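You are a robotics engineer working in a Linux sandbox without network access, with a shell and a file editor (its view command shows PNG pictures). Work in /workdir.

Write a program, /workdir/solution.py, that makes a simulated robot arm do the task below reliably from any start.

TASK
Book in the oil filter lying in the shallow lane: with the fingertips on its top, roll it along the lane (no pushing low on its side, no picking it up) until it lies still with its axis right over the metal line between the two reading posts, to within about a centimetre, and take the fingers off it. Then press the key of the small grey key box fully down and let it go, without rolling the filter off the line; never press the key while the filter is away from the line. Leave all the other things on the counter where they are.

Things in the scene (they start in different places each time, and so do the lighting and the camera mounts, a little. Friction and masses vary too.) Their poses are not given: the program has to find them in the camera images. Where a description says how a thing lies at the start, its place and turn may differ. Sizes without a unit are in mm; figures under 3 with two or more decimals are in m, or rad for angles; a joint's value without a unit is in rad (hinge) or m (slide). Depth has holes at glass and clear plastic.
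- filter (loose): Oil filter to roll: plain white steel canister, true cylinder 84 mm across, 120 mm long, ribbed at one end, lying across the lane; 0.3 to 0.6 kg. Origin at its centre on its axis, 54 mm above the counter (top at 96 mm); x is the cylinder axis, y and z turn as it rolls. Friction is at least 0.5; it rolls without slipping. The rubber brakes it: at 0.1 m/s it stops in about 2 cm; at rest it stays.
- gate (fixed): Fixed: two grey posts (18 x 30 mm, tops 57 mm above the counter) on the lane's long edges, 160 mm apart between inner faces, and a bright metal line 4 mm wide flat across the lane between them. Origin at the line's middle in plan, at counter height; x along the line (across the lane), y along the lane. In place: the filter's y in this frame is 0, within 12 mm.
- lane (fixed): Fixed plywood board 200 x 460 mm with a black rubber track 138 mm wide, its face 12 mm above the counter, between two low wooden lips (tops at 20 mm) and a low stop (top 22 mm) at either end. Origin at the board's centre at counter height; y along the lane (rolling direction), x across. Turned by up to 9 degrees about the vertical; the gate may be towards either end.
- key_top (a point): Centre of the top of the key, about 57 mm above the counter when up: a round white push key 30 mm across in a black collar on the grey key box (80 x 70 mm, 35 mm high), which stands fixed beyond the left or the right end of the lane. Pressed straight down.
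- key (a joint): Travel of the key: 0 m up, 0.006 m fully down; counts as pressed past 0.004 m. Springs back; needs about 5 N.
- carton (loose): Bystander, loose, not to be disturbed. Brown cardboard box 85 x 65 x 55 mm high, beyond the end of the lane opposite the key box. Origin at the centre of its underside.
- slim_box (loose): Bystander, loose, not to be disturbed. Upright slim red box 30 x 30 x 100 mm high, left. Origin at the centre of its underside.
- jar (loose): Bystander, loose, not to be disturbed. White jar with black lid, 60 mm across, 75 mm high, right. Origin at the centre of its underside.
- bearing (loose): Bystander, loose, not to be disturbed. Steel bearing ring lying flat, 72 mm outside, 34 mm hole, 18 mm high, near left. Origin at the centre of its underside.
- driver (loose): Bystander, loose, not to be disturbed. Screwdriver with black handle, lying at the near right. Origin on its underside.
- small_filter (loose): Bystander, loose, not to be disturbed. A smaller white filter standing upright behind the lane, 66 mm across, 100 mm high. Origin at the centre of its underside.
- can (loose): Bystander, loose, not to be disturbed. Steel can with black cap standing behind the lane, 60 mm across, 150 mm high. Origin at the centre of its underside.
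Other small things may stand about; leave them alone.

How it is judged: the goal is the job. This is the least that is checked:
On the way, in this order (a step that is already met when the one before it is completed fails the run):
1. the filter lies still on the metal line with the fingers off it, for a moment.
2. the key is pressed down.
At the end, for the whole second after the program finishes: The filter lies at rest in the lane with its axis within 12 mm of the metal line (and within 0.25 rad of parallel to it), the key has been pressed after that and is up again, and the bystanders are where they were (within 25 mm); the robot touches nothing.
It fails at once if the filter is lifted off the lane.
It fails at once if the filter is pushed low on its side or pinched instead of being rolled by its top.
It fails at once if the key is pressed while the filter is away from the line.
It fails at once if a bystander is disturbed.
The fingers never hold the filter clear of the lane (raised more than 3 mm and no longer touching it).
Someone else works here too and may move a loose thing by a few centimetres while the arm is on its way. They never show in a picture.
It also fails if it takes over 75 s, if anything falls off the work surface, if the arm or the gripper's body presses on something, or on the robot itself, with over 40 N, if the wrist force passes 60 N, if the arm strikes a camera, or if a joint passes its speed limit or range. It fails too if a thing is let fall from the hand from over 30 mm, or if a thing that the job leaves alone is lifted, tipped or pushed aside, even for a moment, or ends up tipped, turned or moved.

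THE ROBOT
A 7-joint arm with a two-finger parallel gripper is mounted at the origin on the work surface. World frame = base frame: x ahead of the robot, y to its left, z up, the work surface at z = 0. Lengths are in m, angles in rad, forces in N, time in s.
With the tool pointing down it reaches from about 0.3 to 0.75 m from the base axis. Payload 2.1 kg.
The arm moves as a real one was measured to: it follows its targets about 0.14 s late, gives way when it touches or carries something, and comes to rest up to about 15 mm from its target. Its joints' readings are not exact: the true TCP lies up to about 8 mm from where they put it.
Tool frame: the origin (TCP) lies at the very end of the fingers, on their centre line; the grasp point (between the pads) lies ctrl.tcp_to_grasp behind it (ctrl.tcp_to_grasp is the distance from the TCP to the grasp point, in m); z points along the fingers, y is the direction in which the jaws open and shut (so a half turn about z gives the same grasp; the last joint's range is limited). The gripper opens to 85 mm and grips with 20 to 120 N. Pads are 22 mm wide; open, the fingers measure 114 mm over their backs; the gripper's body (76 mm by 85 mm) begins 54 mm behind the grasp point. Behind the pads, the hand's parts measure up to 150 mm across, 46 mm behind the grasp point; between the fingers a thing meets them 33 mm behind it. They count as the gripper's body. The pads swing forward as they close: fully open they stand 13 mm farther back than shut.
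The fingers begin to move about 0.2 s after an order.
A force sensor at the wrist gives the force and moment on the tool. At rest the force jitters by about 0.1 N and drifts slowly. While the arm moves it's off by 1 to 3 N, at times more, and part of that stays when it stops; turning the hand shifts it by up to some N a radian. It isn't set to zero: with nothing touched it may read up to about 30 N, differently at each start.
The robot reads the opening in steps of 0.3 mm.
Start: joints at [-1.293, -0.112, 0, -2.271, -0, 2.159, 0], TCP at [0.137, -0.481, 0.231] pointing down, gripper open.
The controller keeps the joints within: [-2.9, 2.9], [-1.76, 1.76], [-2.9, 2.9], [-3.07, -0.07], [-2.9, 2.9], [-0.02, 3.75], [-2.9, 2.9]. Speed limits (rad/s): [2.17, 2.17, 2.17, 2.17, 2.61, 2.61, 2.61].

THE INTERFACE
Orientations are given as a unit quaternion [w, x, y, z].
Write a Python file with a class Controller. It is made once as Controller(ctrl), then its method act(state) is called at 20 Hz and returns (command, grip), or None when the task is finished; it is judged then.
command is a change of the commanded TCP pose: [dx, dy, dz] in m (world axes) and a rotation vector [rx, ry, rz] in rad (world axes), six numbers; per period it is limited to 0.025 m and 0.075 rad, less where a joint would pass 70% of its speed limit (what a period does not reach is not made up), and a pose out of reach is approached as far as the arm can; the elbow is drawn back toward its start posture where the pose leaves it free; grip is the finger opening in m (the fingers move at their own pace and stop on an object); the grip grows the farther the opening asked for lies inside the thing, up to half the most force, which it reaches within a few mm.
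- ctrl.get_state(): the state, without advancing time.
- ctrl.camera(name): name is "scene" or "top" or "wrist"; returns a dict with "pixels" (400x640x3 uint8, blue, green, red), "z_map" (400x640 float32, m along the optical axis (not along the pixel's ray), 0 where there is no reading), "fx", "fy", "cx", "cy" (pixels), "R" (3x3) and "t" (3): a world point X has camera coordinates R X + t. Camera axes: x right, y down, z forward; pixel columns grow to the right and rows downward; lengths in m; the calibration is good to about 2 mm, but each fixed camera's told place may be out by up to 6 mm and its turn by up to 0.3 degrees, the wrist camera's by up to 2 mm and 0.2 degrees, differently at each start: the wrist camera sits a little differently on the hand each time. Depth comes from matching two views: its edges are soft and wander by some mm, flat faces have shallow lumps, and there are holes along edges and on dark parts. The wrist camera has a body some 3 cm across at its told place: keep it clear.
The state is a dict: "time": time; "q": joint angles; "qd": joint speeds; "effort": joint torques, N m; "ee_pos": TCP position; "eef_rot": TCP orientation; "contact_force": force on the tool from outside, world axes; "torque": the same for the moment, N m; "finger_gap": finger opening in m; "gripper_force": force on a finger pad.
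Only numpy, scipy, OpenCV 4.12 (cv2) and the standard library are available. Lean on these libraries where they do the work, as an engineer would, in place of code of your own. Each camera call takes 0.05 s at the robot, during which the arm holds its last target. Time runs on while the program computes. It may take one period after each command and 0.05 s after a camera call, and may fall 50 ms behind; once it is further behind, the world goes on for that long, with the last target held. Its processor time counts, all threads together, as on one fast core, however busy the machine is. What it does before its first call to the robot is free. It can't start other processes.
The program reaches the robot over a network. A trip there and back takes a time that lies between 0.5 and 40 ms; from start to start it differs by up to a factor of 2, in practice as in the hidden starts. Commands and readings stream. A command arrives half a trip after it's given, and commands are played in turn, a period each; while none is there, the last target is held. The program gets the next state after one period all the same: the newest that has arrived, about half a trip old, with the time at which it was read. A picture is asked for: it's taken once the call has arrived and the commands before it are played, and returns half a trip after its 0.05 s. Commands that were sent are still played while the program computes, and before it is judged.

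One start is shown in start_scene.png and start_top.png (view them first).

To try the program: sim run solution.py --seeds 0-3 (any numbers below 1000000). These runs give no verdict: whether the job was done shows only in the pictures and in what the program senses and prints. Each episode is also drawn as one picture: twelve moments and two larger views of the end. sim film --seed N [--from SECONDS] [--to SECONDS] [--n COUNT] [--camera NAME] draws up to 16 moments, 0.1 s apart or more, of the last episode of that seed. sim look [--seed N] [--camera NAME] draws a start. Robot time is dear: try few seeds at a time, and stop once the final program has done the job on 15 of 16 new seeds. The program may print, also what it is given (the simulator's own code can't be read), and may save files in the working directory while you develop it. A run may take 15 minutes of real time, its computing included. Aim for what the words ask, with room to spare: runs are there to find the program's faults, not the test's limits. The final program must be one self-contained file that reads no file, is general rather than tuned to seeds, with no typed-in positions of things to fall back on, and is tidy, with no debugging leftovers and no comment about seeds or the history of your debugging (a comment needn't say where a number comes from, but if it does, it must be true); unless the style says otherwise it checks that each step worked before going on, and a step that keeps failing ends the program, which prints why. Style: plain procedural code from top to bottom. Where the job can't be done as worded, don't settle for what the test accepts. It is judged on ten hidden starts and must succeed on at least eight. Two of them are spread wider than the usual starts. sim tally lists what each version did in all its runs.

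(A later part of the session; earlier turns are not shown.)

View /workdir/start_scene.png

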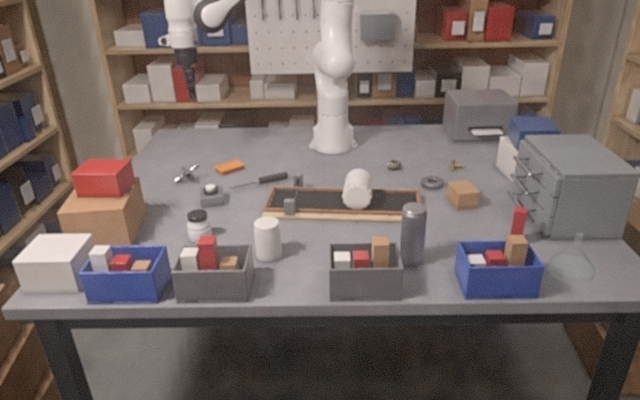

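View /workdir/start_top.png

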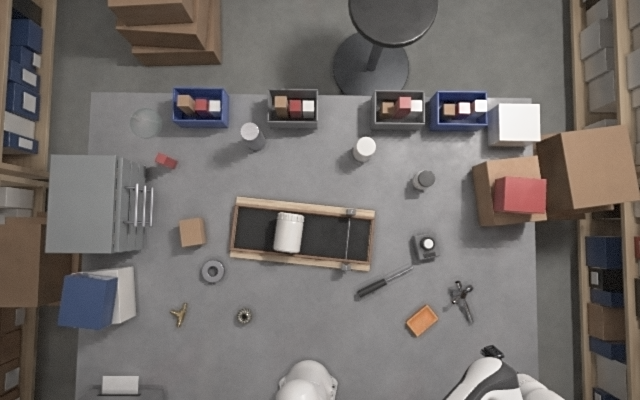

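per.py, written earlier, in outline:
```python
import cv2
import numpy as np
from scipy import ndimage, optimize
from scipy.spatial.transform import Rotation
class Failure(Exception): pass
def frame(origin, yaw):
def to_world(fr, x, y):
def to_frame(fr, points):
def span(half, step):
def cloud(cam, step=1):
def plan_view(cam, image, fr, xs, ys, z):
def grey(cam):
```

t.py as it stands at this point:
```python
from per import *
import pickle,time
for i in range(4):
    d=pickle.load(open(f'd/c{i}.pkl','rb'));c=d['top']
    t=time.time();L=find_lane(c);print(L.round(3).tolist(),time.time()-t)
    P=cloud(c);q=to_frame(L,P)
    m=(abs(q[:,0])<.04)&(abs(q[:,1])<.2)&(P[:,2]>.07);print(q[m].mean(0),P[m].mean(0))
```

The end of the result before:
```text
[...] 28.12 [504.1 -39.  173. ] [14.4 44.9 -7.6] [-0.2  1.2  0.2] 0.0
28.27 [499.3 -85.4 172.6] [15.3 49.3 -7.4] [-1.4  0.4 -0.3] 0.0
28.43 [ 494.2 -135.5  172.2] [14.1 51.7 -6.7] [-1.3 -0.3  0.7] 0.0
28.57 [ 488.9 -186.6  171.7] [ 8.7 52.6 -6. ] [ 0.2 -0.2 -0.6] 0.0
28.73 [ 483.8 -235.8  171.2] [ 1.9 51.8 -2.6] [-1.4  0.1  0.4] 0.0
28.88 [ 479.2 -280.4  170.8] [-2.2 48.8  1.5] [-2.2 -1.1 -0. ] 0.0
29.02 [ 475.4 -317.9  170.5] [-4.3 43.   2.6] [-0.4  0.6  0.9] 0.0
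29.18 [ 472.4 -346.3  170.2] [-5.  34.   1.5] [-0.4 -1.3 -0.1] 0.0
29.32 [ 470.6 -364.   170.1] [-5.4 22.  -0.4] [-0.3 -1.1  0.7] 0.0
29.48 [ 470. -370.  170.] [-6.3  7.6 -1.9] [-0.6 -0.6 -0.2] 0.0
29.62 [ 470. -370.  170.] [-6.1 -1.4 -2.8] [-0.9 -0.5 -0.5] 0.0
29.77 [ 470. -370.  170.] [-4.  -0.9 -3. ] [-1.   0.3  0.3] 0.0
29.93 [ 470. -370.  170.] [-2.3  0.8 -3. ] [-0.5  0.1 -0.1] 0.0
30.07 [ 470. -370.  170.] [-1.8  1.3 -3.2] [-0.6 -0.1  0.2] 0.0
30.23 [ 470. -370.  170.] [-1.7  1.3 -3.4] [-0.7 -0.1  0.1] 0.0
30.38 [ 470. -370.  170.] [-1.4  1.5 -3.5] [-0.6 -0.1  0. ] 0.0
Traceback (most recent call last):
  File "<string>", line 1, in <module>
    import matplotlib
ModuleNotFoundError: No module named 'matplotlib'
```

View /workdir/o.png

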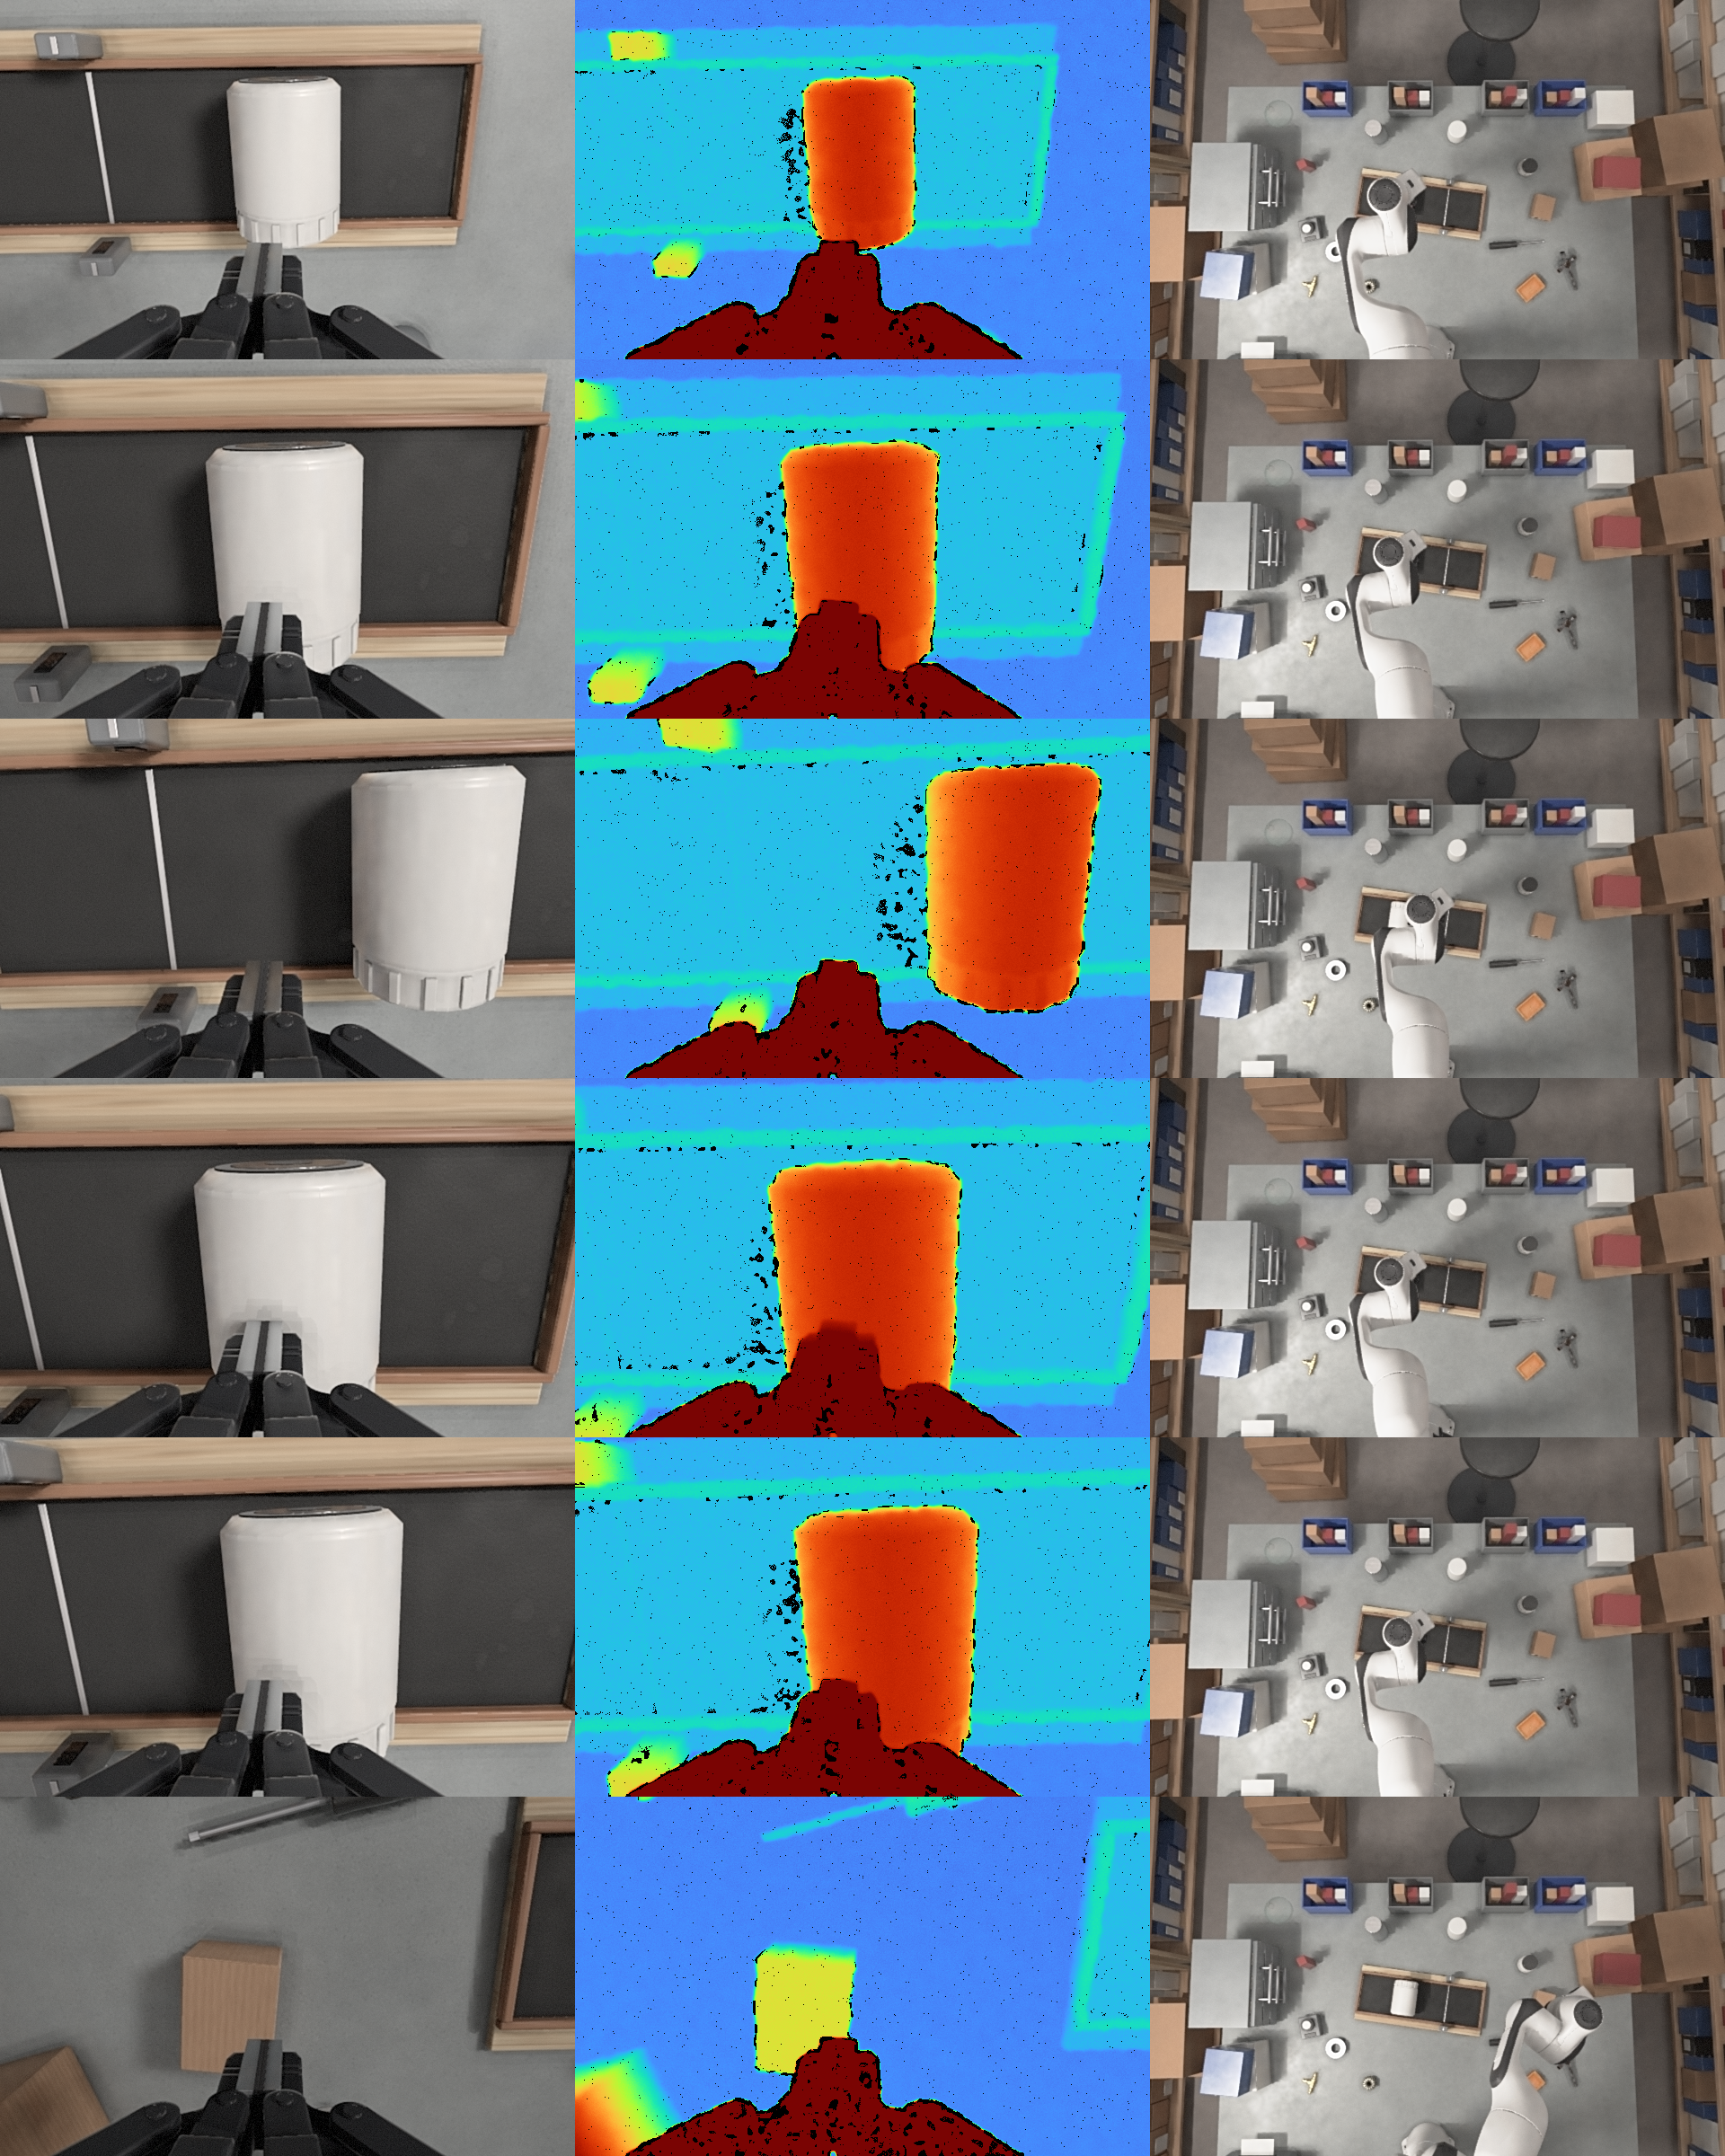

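```bash
cd /workdir; cat > t2.py <<'E'
from per import *
import pickle,time
np.set_printoptions(linewidth=200,precision=2,suppress=True)
log,imgs=pickle.load(open('e1.pkl','rb'));L=imgs[0]['L']
rot=Rotation.from_matrix(np.array([[*L[1],0],[*-L[2],0],[0,0,-1]]).T)
for d in imgs[1:8]:
    c=d['wrist'];st=d['st'];P=cloud(c,3);q=np.c_[to_frame(L,P),P[:,2]]
    m=(abs(q[:,0])<.055)&(abs(q[:,1])<.2)&(abs(q[:,2]-.012)<.012)
    A=np.c_[np.ones(m.sum()),q[m,:2]];pl=optimize.least_squares(lambda p:A@p-q[m,2],[0,0,0],loss='cauchy',f_scale=.001).x
    m=(q[:,0]>-.045)&(q[:,0]<-.015)&(abs(q[:,1])<.2)&(q[:,2]>.072)&(q[:,2]<.105)
    Q=q[m]
    for free in(0,1):
      r=optimize.least_squares(lambda p:np.hypot(Q[:,1]-p[0]-p[2]*Q[:,0],Q[:,2]-p[1])-.042-free*p[3],[np.median(Q[:,1]),.054,0,0],loss='cauchy',f_scale=.001)
      print('  cyl',r.x*1e3,r.fun.std()*1e3,len(Q))
    xs=span(.05,.002);ys=span(.2,.0005)
    V=plan_view(c,grey(c),L,xs,ys,pl[0]-.1*pl[2]);T=ndimage.white_tophat(V,(1,25))
    k=(ys<-.06)&(ys>-.14);j=[ (ys[k]*t[k]**2).sum()/(t[k]**2).sum() for t in T]
    print('plane',pl*1e3,'line',np.polyfit(xs,j,1)*1e3,'tcp',to_frame(L,st['ee_pos'])*1e3,st['ee_pos'][2]*1e3,'rot',np.degrees((Rotation.from_quat(st['eef_rot'],scalar_first=True)*rot.inv()).as_rotvec()))
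c=imgs[0]['top']
V=plan_view(c,grey(c),L,span(.045,.002),ys,.012).mean(0);T=ndimage.white_tophat(V,31);print((ys[k]*T[k]**2).sum()/(T[k]**2).sum())
for c in imgs[0]['top'],imgs[8]['top']:
  y=span(.2,.002);V=plan_view(c,grey(c),L,span(.04,.002),y,.054).mean(0);print(np.c_[y*1e3,V][100:165].T.round())
E
python3 t2.py
```

```text
  cyl [72.93 55.29 54.02  0.  ] 0.624480370271226 623
  cyl [72.93 55.88 54.35 -0.51] 0.617418819891031 623
plane [14.07  4.2   0.49] line [ 17.2  -89.15] tcp [-4.1  63.45] 217.56775948973618 rot [ 1.   -0.09  0.51]
  cyl [72.95 54.98 45.29  0.  ] 0.581108447385343 1216
  cyl [72.97 55.86 45.65 -0.77] 0.5670150197917578 1216
plane [13.69  4.04  0.25] line [ 15.39 -89.18] tcp [-1.88 63.38] 132.76702369796382 rot [0.69 0.87 0.53]
  cyl [71.88 54.73 29.52  0.  ] 0.634612689319338 1361
  cyl [71.78 55.41 30.02 -0.62] 0.6285557851328475 1361
plane [13.56  3.79 -0.3 ] line [ 17.   -89.78] tcp [ 15.72 -14.25] 129.49552812960687 rot [-0.17  0.96 -0.56]
  cyl [72.98 54.94 43.45  0.  ] 0.5880682301184856 1251
  cyl [73.02 55.73 44.92 -0.69] 0.5764195366902733 1251
plane [13.64  3.62  0.27] line [ 15.05 -89.24] tcp [-2.46 60.3 ] 129.81847337121846 rot [-0.11  0.79  0.99]
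  cyl [72.98 54.64 35.53  0.  ] 0.5489696379741364 1787
  cyl [72.99 55.41 36.05 -0.68] 0.5382737014680976 1787
plane [13.44  3.61 -0.2 ] line [-31.12 -88.33] tcp [-0.51 61.62] 95.2627922133448 rot [-0.25  0.45  0.57]
  cyl [60.54 54.58 32.83  0.  ] 0.5605781964510779 1876
  cyl [60.54 55.07 33.23 -0.44] 0.5559924291290042 1876
plane [13.36  3.58 -0.1 ] line [ 14.45 -89.47] tcp [ 0.46 37.8 ] 92.09218844035966 rot [-0.62  0.88 -0.35]
  cyl [60.87 54.8  42.33  0.  ] 0.5660314553801665 1659
  cyl [60.87 55.29 42.45 -0.43] 0.5619575733788338 1659
plane [13.58  3.78 -0.17] line [ 14.7 -89.5] tcp [ 4.6  38.96] 105.92500607529003 rot [-0.46 -0.27 -0.37]
-0.09353999123397533
[[  0.   2.   4.   6.   8.  10.  12.  14.  16.  18.  20.  22.  24.  26.  28.  30.  32.  34.  36.  38.  40.  42.  44.  46.  48.  50.  52.  54.  56.  58.  60.  62.  64.  66.  68.  70.  72.  74.  76.
   78.  80.  82.  84.  86.  88.  90.  92.  94.  96.  98. 100. 102. 104. 106. 108. 110. 112. 114. 116. 118. 120. 122. 124. 126. 128.]
 [ 42.  42.  41.  40.  38.  37.  35.  34.  32.  30.  29.  32.  49.  82. 113. 131. 138. 144. 149. 157. 166. 175. 184. 193. 200. 206. 212. 217. 221. 224. 227. 229. 230. 231. 232. 233. 234. 235. 236.
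  237. 238. 239. 239. 239. 239. 238. 237. 237. 236. 236. 237. 237. 237. 236. 229. 195. 139.  92.  67.  62.  64.  66.  68.  70.  71.]]
[[  0.   2.   4.   6.   8.  10.  12.  14.  16.  18.  20.  22.  24.  26.  28.  30.  32.  34.  36.  38.  40.  42.  44.  46.  48.  50.  52.  54.  56.  58.  60.  62.  64.  66.  68.  70.  72.  74.  76.
   78.  80.  82.  84.  86.  88.  90.  92.  94.  96.  98. 100. 102. 104. 106. 108. 110. 112. 114. 116. 118. 120. 122. 124. 126. 128.]
 [ 35.  34.  33.  32.  30.  32.  47.  79. 115. 134. 142. 147. 152. 160. 169. 178. 186. 194. 202. 208. 214. 218. 221. 225. 228. 230. 231. 232. 233. 234. 235. 236. 237. 237. 238. 239. 239. 239. 239.
  238. 238. 237. 236. 236. 236. 236. 237. 237. 232. 203. 150. 100.  72.  64.  65.  67.  69.  71.  72.  73.  74.  74.  73.  73.  73.]]
```

```bash
cd /workdir; cat > solution.py <<'E'
"""Roll the oil filter onto the metal line with the fingertips, then press the key.

The overhead camera finds the lane, the line, the filter and the key; the wrist
camera measures them closely. The shut fingertips roll the filter in short strokes
that stay on its crown, and it is measured anew before every stroke.

The job is written from top to bottom in book_in(). Functions that move the arm are
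generators: each yield is one control period. Lengths are in m, forces in N.
"""
from types import SimpleNamespace

import cv2
import numpy as np
from scipy import ndimage, optimize
from scipy.spatial.transform import Rotation

# Sizes of the things
RADIUS = 0.042
TRACK_Z = 0.012
AXIS_Z = TRACK_Z + RADIUS
TRACK_HALF = (0.069, 0.22)
BOARD_HALF = (0.1, 0.23)
POST_X = 0.089
KEY_Z = 0.057
KEY_RADIUS = 0.015
COLLAR_RADIUS = 0.021
KEY_TRAVEL = 0.006

# The robot
PERIOD = 0.05
REACH = (0.3, 0.75)
TIP_HALF = 0.0065               # half the thickness of the two shut fingertips
UP = np.array([0.0, 0.0, 1.0])

# How the job is done
SURVEY_Z = 0.21                 # TCP height for travel and for the first close looks
HOVER = 0.014                   # clearance under the fingertips before a touch
CROWN_ANGLE = np.radians(20)    # planned contact stays this close to the filter's top
HALF_STROKE = TIP_HALF + RADIUS * CROWN_ANGLE
TOUCH_FORCE = 2.5
ROLL_FORCE = 6.0
KEY_FORCE = 13.0
FORCE_LIMIT = 28.0
ON_LINE_CLOSE = 0.003           # wrist camera: rolling ends within this
ON_LINE_OVERHEAD = 0.008        # overhead camera: the key is pressed only within this
MAX_SKEW = 0.2
TRIES = 3
TIME_LIMIT = 70.0


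class Failure(Exception):
    """A step did not work; the message says why."""


def require(condition, why):
    if not condition:
        raise Failure(why)


# ---------------------------------------------------------------- geometry

def frame(origin, yaw):
    """A frame on the counter, as rows: its origin, its x axis, its y axis."""
    c, s = np.cos(yaw), np.sin(yaw)
    return np.array([origin, [c, s], [-s, c]], float)


def yaw_of(fr):
    return np.arctan2(fr[1, 1], fr[1, 0])


def to_world(fr, x, y):
    return fr[0] + np.multiply.outer(x, fr[1]) + np.multiply.outer(y, fr[2])


def to_frame(fr, points):
    return (points[..., :2] - fr[0]) @ fr[1:].T


def span(half, step):
    n = round(half / step)
    return np.arange(-n, n + 1) * step


def tip_on_crown(roll):
    """Where the fingertips ride: (ahead of the axis, below the top).

    `roll` is how far the filter has rolled since the tips were centred on it. It
    first rolls along their flat end, then carries their edge around with it.
    """
    flat = np.clip(roll, -TIP_HALF, TIP_HALF)
    angle = (roll - flat) / RADIUS
    return flat + RADIUS * np.sin(angle), RADIUS * (1 - np.cos(angle))


def roll_at(ahead):
    """The inverse of tip_on_crown."""
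    flat = np.clip(ahead, -TIP_HALF, TIP_HALF)
    return flat + RADIUS * np.arcsin(np.clip((ahead - flat) / RADIUS, -1, 1))


# ---------------------------------------------------------------- seeing

def grey(cam):
    return cv2.cvtColor(cam["pixels"], cv2.COLOR_BGR2GRAY)


def pixel_points(cam, step=1):
    """The world point of every step-th pixel, and which of them have a reading."""
    rows, cols = cam["z_map"].shape
    v, u = np.mgrid[:rows:step, :cols:step]
    z = cam["z_map"][::step, ::step]
    local = np.dstack([(u - cam["cx"]) / cam["fx"] * z, (v - cam["cy"]) / cam["fy"] * z, z])
    return (local - cam["t"]) @ cam["R"], z > 0


def cloud(cam, fr, step):
    """The depth readings as arrays x, y, z in a frame."""
    points, valid = pixel_points(cam, step)
    return (*to_frame(fr, points[valid]).T, points[valid, 2])


def height_image(cam):
    """Height of each overhead pixel above the counter, with the holes filled."""
    points, valid = pixel_points(cam)
    z = points[..., 2]
    level = np.median(z[valid & (np.abs(z) < 0.03)])
    nearest = ndimage.distance_transform_edt(~valid, return_distances=False, return_indices=True)
    return z[tuple(nearest)] - level


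def plan_view(cam, image, fr, xs, ys, z):
    """The image laid on the level plane at height z: rows are xs, columns are ys."""
    xy = to_world(fr, *np.meshgrid(xs, ys, indexing="ij"))
    p = xy @ cam["R"][:, :2].T + cam["R"][:, 2] * z + cam["t"]
    u = (cam["fx"] * p[..., 0] / p[..., 2] + cam["cx"]).astype(np.float32)
    v = (cam["fy"] * p[..., 1] / p[..., 2] + cam["cy"]).astype(np.float32)
    return cv2.remap(image.astype(np.float32), u, v, cv2.INTER_LINEAR, borderMode=cv2.BORDER_REPLICATE)


def match(view, pattern):
    """Correlation with a pattern centred on each cell of the view."""
    score = cv2.matchTemplate(view, pattern.astype(np.float32), cv2.TM_CCOEFF_NORMED)
    return np.pad(score, [(n // 2, n // 2) for n in pattern.shape])


def peak(score):
    return np.unravel_index(score.argmax(), score.shape)


def find_lane(top):
    """The lane's frame: a dark track in a wooden border, anywhere within reach."""
    step = 0.004
    xs, ys = span(0.36, step), span(0.56, step)
    x, y = np.abs(np.meshgrid(*(span(half + 0.012, step) for half in BOARD_HALF), indexing="ij"))
    track = (x < TRACK_HALF[0]) & (y < TRACK_HALF[1])
    wood = (x < BOARD_HALF[0]) & (y < BOARD_HALF[1]) & ~track
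    b, g, r = cv2.split(top["pixels"].astype(np.float32))
    warmth = (r - b) / (r + g + b + 60)
    best, lane = 0.0, None
    for yaw in np.radians(np.arange(-21, 21.1, 1.5)):
        fr = frame((np.mean(REACH), 0), yaw)
        score = (match(plan_view(top, warmth, fr, xs, ys, TRACK_Z), wood)
                 + match(plan_view(top, grey(top), fr, xs, ys, TRACK_Z), ~track)) / 2
        i, j = peak(score)
        if score[i, j] > best:
            best, lane = score[i, j], frame(to_world(fr, xs[i], ys[j]), yaw)
    require(best > 0.35, "the lane is not in the overhead picture")
    return lane


def find_gate(top, lane):
    """The gate's frame: the bright line between two raised posts."""
    ys = span(TRACK_HALF[1] - 0.01, 0.001)
    height = plan_view(top, height_image(top), lane, np.array([-POST_X, POST_X]), ys, 0.045)
    posts = ndimage.uniform_filter1d(height, 21, axis=1).min(axis=0)
    require(posts.max() > 0.025, "the reading posts are not in the overhead picture")
    profile = plan_view(top, grey(top), lane, span(0.05, 0.002), ys, TRACK_Z).mean(axis=0)
    ridge = ndimage.white_tophat(profile, 19) * (np.abs(ys - ys[posts.argmax()]) < 0.025)
    require(ridge.max() > 8, "the metal line is not in the overhead picture")
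    y = np.average(ys, weights=np.maximum(ridge - ridge.max() / 2, 0))
    return frame(to_world(lane, 0, y), yaw_of(lane))


def find_filter(top, lane, gate):
    """The filter's distance from the line: roughly by height, then by its two edges."""
    step = 0.001
    xs, ys = span(0.04, 0.002), span(BOARD_HALF[1], step)
    height = plan_view(top, height_image(top), lane, xs, ys, AXIS_Z + RADIUS).mean(axis=0)
    error = ndimage.uniform_filter1d(np.abs(height - (AXIS_Z + RADIUS)), 61)
    require(error.min() < 0.02, "the filter is not in the overhead picture")
    profile = plan_view(top, grey(top), lane, xs, ys, AXIS_Z).mean(axis=0)
    slope = ndimage.gaussian_filter1d(profile, 2, order=1)
    edges = np.interp(ys - RADIUS, ys, slope) - np.interp(ys + RADIUS, ys, slope)
    edges[np.abs(ys - ys[error.argmin()]) > 0.02] = 0
    require(edges.max() > 5, "the filter's edges are not in the overhead picture")
    return to_frame(gate, to_world(lane, 0, ys[edges.argmax()]))[1]


def key_score(cam, fr, xs, ys, z):
    """How much each place looks like a white disc in a black collar."""
    offsets = span(COLLAR_RADIUS, xs[1] - xs[0])
    r = np.hypot(*np.meshgrid(offsets, offsets))
    pattern = np.select([r < KEY_RADIUS, r < COLLAR_RADIUS], [1.0, 0.0], 0.25)
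    return match(plan_view(cam, grey(cam), fr, xs, ys, z), pattern)


def find_key(top, lane):
    """The key's place in plan, beyond either end of the lane."""
    xs, ys = span(0.26, 0.002), span(0.6, 0.002)
    height = ndimage.uniform_filter(plan_view(top, height_image(top), lane, xs, ys, KEY_Z), 11)
    score = key_score(top, lane, xs, ys, KEY_Z)
    score *= (np.abs(height - KEY_Z + 0.004) < 0.018) & (np.abs(ys) > BOARD_HALF[1])
    i, j = peak(score)
    require(score[i, j] > 0.6, "the key is not in the overhead picture")
    return to_world(lane, xs[i], ys[j])


def measure_gate(wrist, rough):
    """The gate's frame as the arm sees it, from the metal line."""
    x, y, z = cloud(wrist, rough, 4)
    track = (np.abs(x) < 0.045) & (np.abs(y) < 0.04) & (np.abs(z - TRACK_Z) < 0.02)
    require(track.sum() > 50, "the wrist camera does not see the track")
    xs, ys = span(0.095, 0.001), span(0.045, 0.0005)
    view = plan_view(wrist, grey(wrist), rough, xs, ys, np.median(z[track]))
    ridge = ndimage.white_tophat(view, (1, 21))
    contrast = np.median(ridge[np.abs(xs) < 0.04].max(axis=1))
    labels, count = ndimage.label(ridge > max(contrast / 2, 8))
    require(count > 0, "the wrist camera does not see the metal line")
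    i, j = np.nonzero(labels == 1 + np.bincount(labels.ravel())[1:].argmax())
    require(np.ptp(xs[i]) > 0.09, "the wrist camera does not see the metal line")
    slope, offset = np.polyfit(xs[i], ys[j], 1)
    middle = (xs[i].min() + xs[i].max()) / 2
    return frame(to_world(rough, middle, offset + slope * middle), yaw_of(rough) + np.arctan(slope))


def measure_filter(arm, gate):
    """Fit a cylinder to the wrist depth: (distance from the line, height of the top, skew)."""
    tip = to_frame(gate, arm.pos)
    for _ in range(TRIES):
        x, y, z = cloud(arm.ctrl.camera("wrist"), gate, 4)
        fingers = (np.hypot(x - tip[0], y - tip[1]) < 0.028) & (z > arm.pos[2] - 0.02)
        crown = (np.abs(x) < 0.045) & (np.abs(y - tip[1]) < 0.22) & (np.abs(z - AXIS_Z - 0.035) < 0.02) & ~fingers
        if crown.sum() < 100:
            continue
        x, y, z = x[crown], y[crown], z[crown]
        fit = optimize.least_squares(lambda p: np.hypot(y - p[0] - p[2] * x, z - p[1]) - RADIUS,
                                     [np.median(y), np.median(z) - 0.9 * RADIUS, 0], loss="cauchy", f_scale=0.001)
        if np.mean(np.abs(fit.fun) < 0.002) > 0.7 and abs(fit.x[1] - AXIS_Z) < 0.02:
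            return fit.x[0], fit.x[1] + RADIUS, fit.x[2]
    raise Failure("the wrist camera does not see the filter")


def measure_key(wrist, rough):
    """The centre of the key's top as the arm sees it."""
    fr, height = frame(rough, 0), KEY_Z
    x, y, z = cloud(wrist, fr, 2)
    grid = span(0.055, 0.0005)
    for _ in range(2):
        score = key_score(wrist, fr, grid, grid, height)
        i, j = peak(score)
        face = (np.hypot(x - grid[i], y - grid[j]) < 0.6 * KEY_RADIUS) & (np.abs(z - KEY_Z) < 0.025)
        require(score[i, j] > 0.6 and face.sum() > 20, "the wrist camera does not see the key")
        height = np.median(z[face])
    return np.append(to_world(fr, grid[i], grid[j]), height)


# ---------------------------------------------------------------- moving

def tick(arm, shift=(0, 0, 0), turn=(0, 0, 0)):
    """One control period, fingers shut."""
    arm.target = arm.target + shift
    yield np.concatenate([shift, turn]), 0.0


def wait(arm, seconds):
    for _ in range(round(seconds / PERIOD)):
        yield from tick(arm)


def ease(seconds):
    """Fractions from 0 to 1, one per period, with a soft start and stop."""
    return (1 - np.cos(np.linspace(0, np.pi, round(seconds / PERIOD) + 1))) / 2


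def glide(arm, shift, turn=np.zeros(3)):
    """Shift and turn the target smoothly."""
    seconds = max(0.35, 3.0 * np.sqrt(np.linalg.norm(shift)), 1.5 * np.linalg.norm(turn))
    for part in np.diff(ease(seconds)):
        yield from tick(arm, part * shift, part * turn)


def move_to(arm, goal, tolerance, turn=np.zeros(3)):
    """Glide to the goal, then trim away the sag until within the (plan, height) tolerance."""
    yield from glide(arm, goal + arm.trim - arm.target, turn)
    yield from wait(arm, 0.25)
    for _ in range(60):
        error = goal - arm.pos
        if np.hypot(*error[:2]) < tolerance[0] and abs(error[2]) < tolerance[1] and arm.speed < 0.012:
            arm.trim = arm.target - goal
            return
        yield from tick(arm, np.clip(0.13 * error, -0.002, 0.002))
    require(np.linalg.norm(goal - arm.pos) < 0.006, "the arm does not reach its goal")
    arm.trim = arm.target - goal


def zero_force(arm):
    """Take the present wrist force as that of touching nothing."""
    readings = []
    for _ in range(3):
        yield from tick(arm)
        readings.append(arm.force)
    arm.no_load = np.mean(readings, axis=0)


def load(arm):
    """The force with which the fingertips press down."""
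    force = arm.force - arm.no_load
    require(np.linalg.norm(force) < FORCE_LIMIT, "the fingers meet too much force")
    return force[2]


def touch_down(arm, point, force):
    """Sink onto the point until the force is felt; False if nothing is there."""
    yield from zero_force(arm)
    for _ in range(120):
        if load(arm) > force:
            return True
        gap = arm.pos[2] - point[2]
        if gap < -0.007:
            break
        steer = 0.08 * (point - arm.pos)[:2] if gap > 0.003 else (0, 0)
        yield from tick(arm, np.append(steer, -0.0014 if gap > 0.008 else -0.0007))
    return False


def lift_to(arm, height):
    """Rise straight up until the fingertips are at least this high."""
    if arm.pos[2] < height:
        yield from glide(arm, UP * (height + 0.008 - min(arm.target[2], arm.pos[2])))
    for _ in range(40):
        if arm.pos[2] >= height:
            return
        yield from tick(arm, UP * 0.001)
    raise Failure("the arm does not rise")


# ---------------------------------------------------------------- the job

def hold_force(arm):
    """This period's change of height that keeps the rolling force."""
    return UP * np.clip(0.00012 * (load(arm) - ROLL_FORCE), -0.0007, 0.0007)


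def plan_stroke(y):
    """The next of the fewest equal strokes from y to the line: (advance, tips ahead, tips below)."""
    advance = -y / max(1, np.ceil(abs(y) / (2 * HALF_STROKE)))
    return (advance, *tip_on_crown(-advance / 2))


def stroke(arm, gate, y, top):
    """Set the fingertips on the filter, roll it towards the line, lift off. Returns its expected place."""
    advance, ahead, below = plan_stroke(y)
    felt = yield from touch_down(arm, np.append(to_world(gate, 0, y + ahead), top - below), TOUCH_FORCE)
    if felt:
        y, _, _ = measure_filter(arm, gate)
        start = roll_at(to_frame(gate, arm.pos)[1] - y)
        limit = HALF_STROKE + 0.004
        if abs(start) < limit and arm.pos[2] > top - 0.012:
            for _ in range(4):
                yield from tick(arm, hold_force(arm))
            last = abs(y + advance) < HALF_STROKE
            end = np.clip(start + (-y if last else advance), -limit, limit)
            roll = start + (end - start) * ease(0.7 + 30 * abs(end - start))
            ahead, below = tip_on_crown(roll)
            for along, down in zip(np.diff(roll + ahead), np.diff(below)):
                yield from tick(arm, np.append(along * gate[2], -down) + hold_force(arm))
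            yield from wait(arm, 0.25)
            y += end - start
    yield from lift_to(arm, top + 0.007)
    return y


def roll_to_line(arm, gate):
    """Roll the filter until it lies still on the line with the fingers off it."""
    y, top, _ = measure_filter(arm, gate)
    nearest, setbacks = np.inf, 0
    while True:
        require(arm.time < TIME_LIMIT - 10, "there is no time left to roll the filter")
        ahead = plan_stroke(y)[1]
        yield from move_to(arm, np.append(to_world(gate, 0, y + ahead), top + HOVER), (0.003, 0.005))
        y, top, skew = measure_filter(arm, gate)
        require(abs(skew) < MAX_SKEW, "the filter lies askew in the lane")
        if abs(y) < ON_LINE_CLOSE:
            yield from wait(arm, 0.6)
            again, top, _ = measure_filter(arm, gate)
            if abs(again - y) < 0.001:
                return
            y = again
        elif abs(y + plan_stroke(y)[1] - to_frame(gate, arm.pos)[1]) < 0.006:
            setbacks += abs(y) > nearest - 0.001
            require(setbacks <= TRIES, "the strokes do not bring the filter nearer to the line")
            nearest = abs(y)
            y = yield from stroke(arm, gate, y, top)


def press_key(arm, key):
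    """Press the key to its stop and let it go. True if it went fully down."""
    down = False
    if (yield from touch_down(arm, key, TOUCH_FORCE)):
        for _ in range(60):
            if load(arm) > KEY_FORCE:
                break
            yield from tick(arm, UP * -0.0006)
        yield from wait(arm, 0.4)
        down = load(arm) > 0.7 * KEY_FORCE and key[2] - arm.pos[2] > KEY_TRAVEL - 0.002
    yield from lift_to(arm, key[2] + HOVER)
    return down


def book_in(arm):
    # Find everything from overhead while the arm is out of the picture.
    top = arm.ctrl.camera("top")
    lane = find_lane(top)
    top_gate = find_gate(top, lane)
    top_key = find_key(top, lane)
    y = find_filter(top, lane, top_gate)

    # Turn the jaws along the lane and measure the line from above.
    hand = Rotation.from_euler("xz", [np.pi, yaw_of(lane)])
    above_lane = np.append(to_world(top_gate, 0, y / 2), SURVEY_Z)
    yield from move_to(arm, above_lane, (0.01, 0.01), (hand * arm.rot.inv()).as_rotvec())
    require(arm.gap < 0.003, "the fingers do not shut")
    gate = measure_gate(arm.ctrl.camera("wrist"), top_gate)

    above_key = np.append(top_key, SURVEY_Z - 0.04)
    on_line = False
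    for _ in range(TRIES):
        if not on_line:
            yield from roll_to_line(arm, gate)
        yield from lift_to(arm, above_key[2] - 0.02)
        yield from move_to(arm, above_key, (0.01, 0.01))
        key = measure_key(arm.ctrl.camera("wrist"), top_key)
        yield from move_to(arm, key + UP * HOVER, (0.002, 0.005))

        # The key is pressed only on a fresh picture of the filter on the line.
        y = find_filter(arm.ctrl.camera("top"), lane, top_gate)
        on_line = abs(y) < ON_LINE_OVERHEAD
        if not on_line:
            yield from lift_to(arm, above_key[2] - 0.02)
            yield from move_to(arm, np.append(to_world(gate, 0, y), SURVEY_Z), (0.01, 0.01))
        elif (yield from press_key(arm, key)):
            break
    else:
        raise Failure("the key does not go fully down" if on_line else "the filter does not stay on the line")

    # Stand clear and check the result.
    yield from move_to(arm, above_key, (0.01, 0.01))
    height = measure_key(arm.ctrl.camera("wrist"), top_key)[2]
    require(height > key[2] - KEY_TRAVEL / 2, "the key has not come up again")
    y = find_filter(arm.ctrl.camera("top"), lane, top_gate)
    require(abs(y) < ON_LINE_OVERHEAD + 0.002, "the filter has left the line since the key was pressed")
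    print(f"Booked in: the filter lies {1000 * abs(y):.0f} mm from the line and the key has been pressed.")


def run(arm):
    arm.target, arm.trim = arm.pos, np.zeros(3)
    try:
        yield from book_in(arm)
    except Failure as failure:
        print(f"Stopped: {failure}.")
        yield from glide(arm, UP * max(0.0, SURVEY_Z - arm.pos[2]))


class Controller:
    def __init__(self, ctrl):
        self.arm = SimpleNamespace(ctrl=ctrl, pos=None, time=None)
        self.steps = run(self.arm)

    def act(self, state):
        arm, pos = self.arm, np.array(state["ee_pos"])
        arm.speed = 0.0 if arm.pos is None else np.linalg.norm(pos - arm.pos) / max(state["time"] - arm.time, PERIOD)
        arm.pos, arm.time = pos, state["time"]
        arm.rot = Rotation.from_quat(state["eef_rot"], scalar_first=True)
        arm.force, arm.gap = np.array(state["contact_force"]), state["finger_gap"]
        return next(self.steps, None)
E
cat > dbg_tail.py <<'E'

import pickle as _pk, os as _os
_LOG=[];_IM=[];_EV=[]
def _wrap(name):
    f=globals()[name]
    def g(*a):
        r=f(*a); A=_A[0]
        extra=''
        if name=='measure_filter': extra=f' tip {np.round(to_frame(a[1],A.pos)*1e3,1)} z {A.pos[2]*1e3:.1f}'
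        if name!='x': print(f'{A.time:.2f}',name,np.round(np.ravel(r)*1e3,1),extra)
        _EV.append((A.time,name,r))
        return r
    globals()[name]=g
for _n in('find_gate','find_filter','find_key','measure_gate','measure_filter','measure_key'): _wrap(_n)
_A=[]
class _Cam:
    def __init__(s,c): s.c=c
    def camera(s,n):
        r=s.c.camera(n); _IM.append((n,_A[0].time,r)); return r
_C=Controller
class Controller(_C):
    def __init__(s,c):
        super().__init__(_Cam(c)); _A.append(s.arm)
    def act(s,st):
        r=super().act(st); a=s.arm
        _LOG.append(np.r_[a.time,a.target,a.pos,a.force-getattr(a,'no_load',a.force)])
        if r is None:
            tag=f'{abs(st["contact_force"][0])*1e4:.0f}'; print('tag',tag)
            _pk.dump((np.array(_LOG),_IM,_EV),open(f'logs/{tag}.pkl','wb'))
        return r
E
mkdir -p logs; cat > t.py <<'E'
from solution import *
import pickle,time
for i in range(4):
    d=pickle.load(open(f'd/c{i}.pkl','rb'))
    for k in 'top','top2':
      c=d[k];t=time.time();L=find_lane(c);G=find_gate(c,L);print(G[0],find_filter(c,L,G),find_key(c,L),time.time()-t)
log,imgs=pickle.load(open('e1.pkl','rb'));c=imgs[0]['top'];L=find_lane(c);G=find_gate(c,L);g=measure_gate(imgs[1]['wrist'],G);print(G,g)
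for d in imgs[1:8]:
    print(measure_filter(SimpleNamespace(pos=d['st']['ee_pos'],ctrl=SimpleNamespace(camera=lambda n:d[n])),g))
print(find_filter(imgs[8]['top'],L,G))
E
python3 t.py
```

```text
[ 0.52484333 -0.14682313] 0.15976871614306293 [ 0.5090085 -0.3825497] 0.3979673385620117
[ 0.52484368 -0.14683674] 0.15978232962234826 [ 0.5090085 -0.3825497] 0.3284122943878174
[ 0.52320889 -0.04768552] 0.1550437795985708 [ 0.45452682 -0.33809101] 0.3510921001434326
[ 0.52320547 -0.04765955] 0.15501758463785978 [ 0.45452682 -0.33809101] 0.37320971488952637
[ 0.49939114 -0.16387343] 0.16181409854059375 [0.49366251 0.32890418] 0.4361600875854492
[ 0.49939106 -0.16387402] 0.16181469440546956 [0.49366251 0.32890418] 0.4335160255432129
[ 0.49434613 -0.06569183] 0.16267837839388227 [0.4265315  0.42665672] 0.32008862495422363
[ 0.49434756 -0.06568281] 0.1626692435210848 [0.4265315  0.42665672] 0.31674766540527344
[[ 0.49434613 -0.06569183]
 [ 0.98768834 -0.15643447]
 [ 0.15643447  0.98768834]] [[ 0.49704536 -0.06143451]
 [ 0.99038237 -0.13835739]
 [ 0.13835739  0.99038237]]
(np.float64(0.1616206232839723), np.float64(0.09726737165397845), np.float64(0.020078839519520466))
(np.float64(0.16176233490453426), np.float64(0.09700726060131326), np.float64(0.013911746913338489))
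(np.float64(0.16129339953485647), np.float64(0.09675195765792172), np.float64(0.02526646566490806))
(np.float64(0.16167405326376508), np.float64(0.0969483993200067), np.float64(0.012189761946697658))
(np.float64(0.16225169112581816), np.float64(0.09663120111712978), np.float64(0.024767205971616957))
(np.float64(0.1496782068436814), np.float64(0.0966227527168114), np.float64(0.01767312451179495))
(np.float64(0.14972008214292692), np.float64(0.09684668238582228), np.float64(0.01783194032773294))
0.15067837839388232
```

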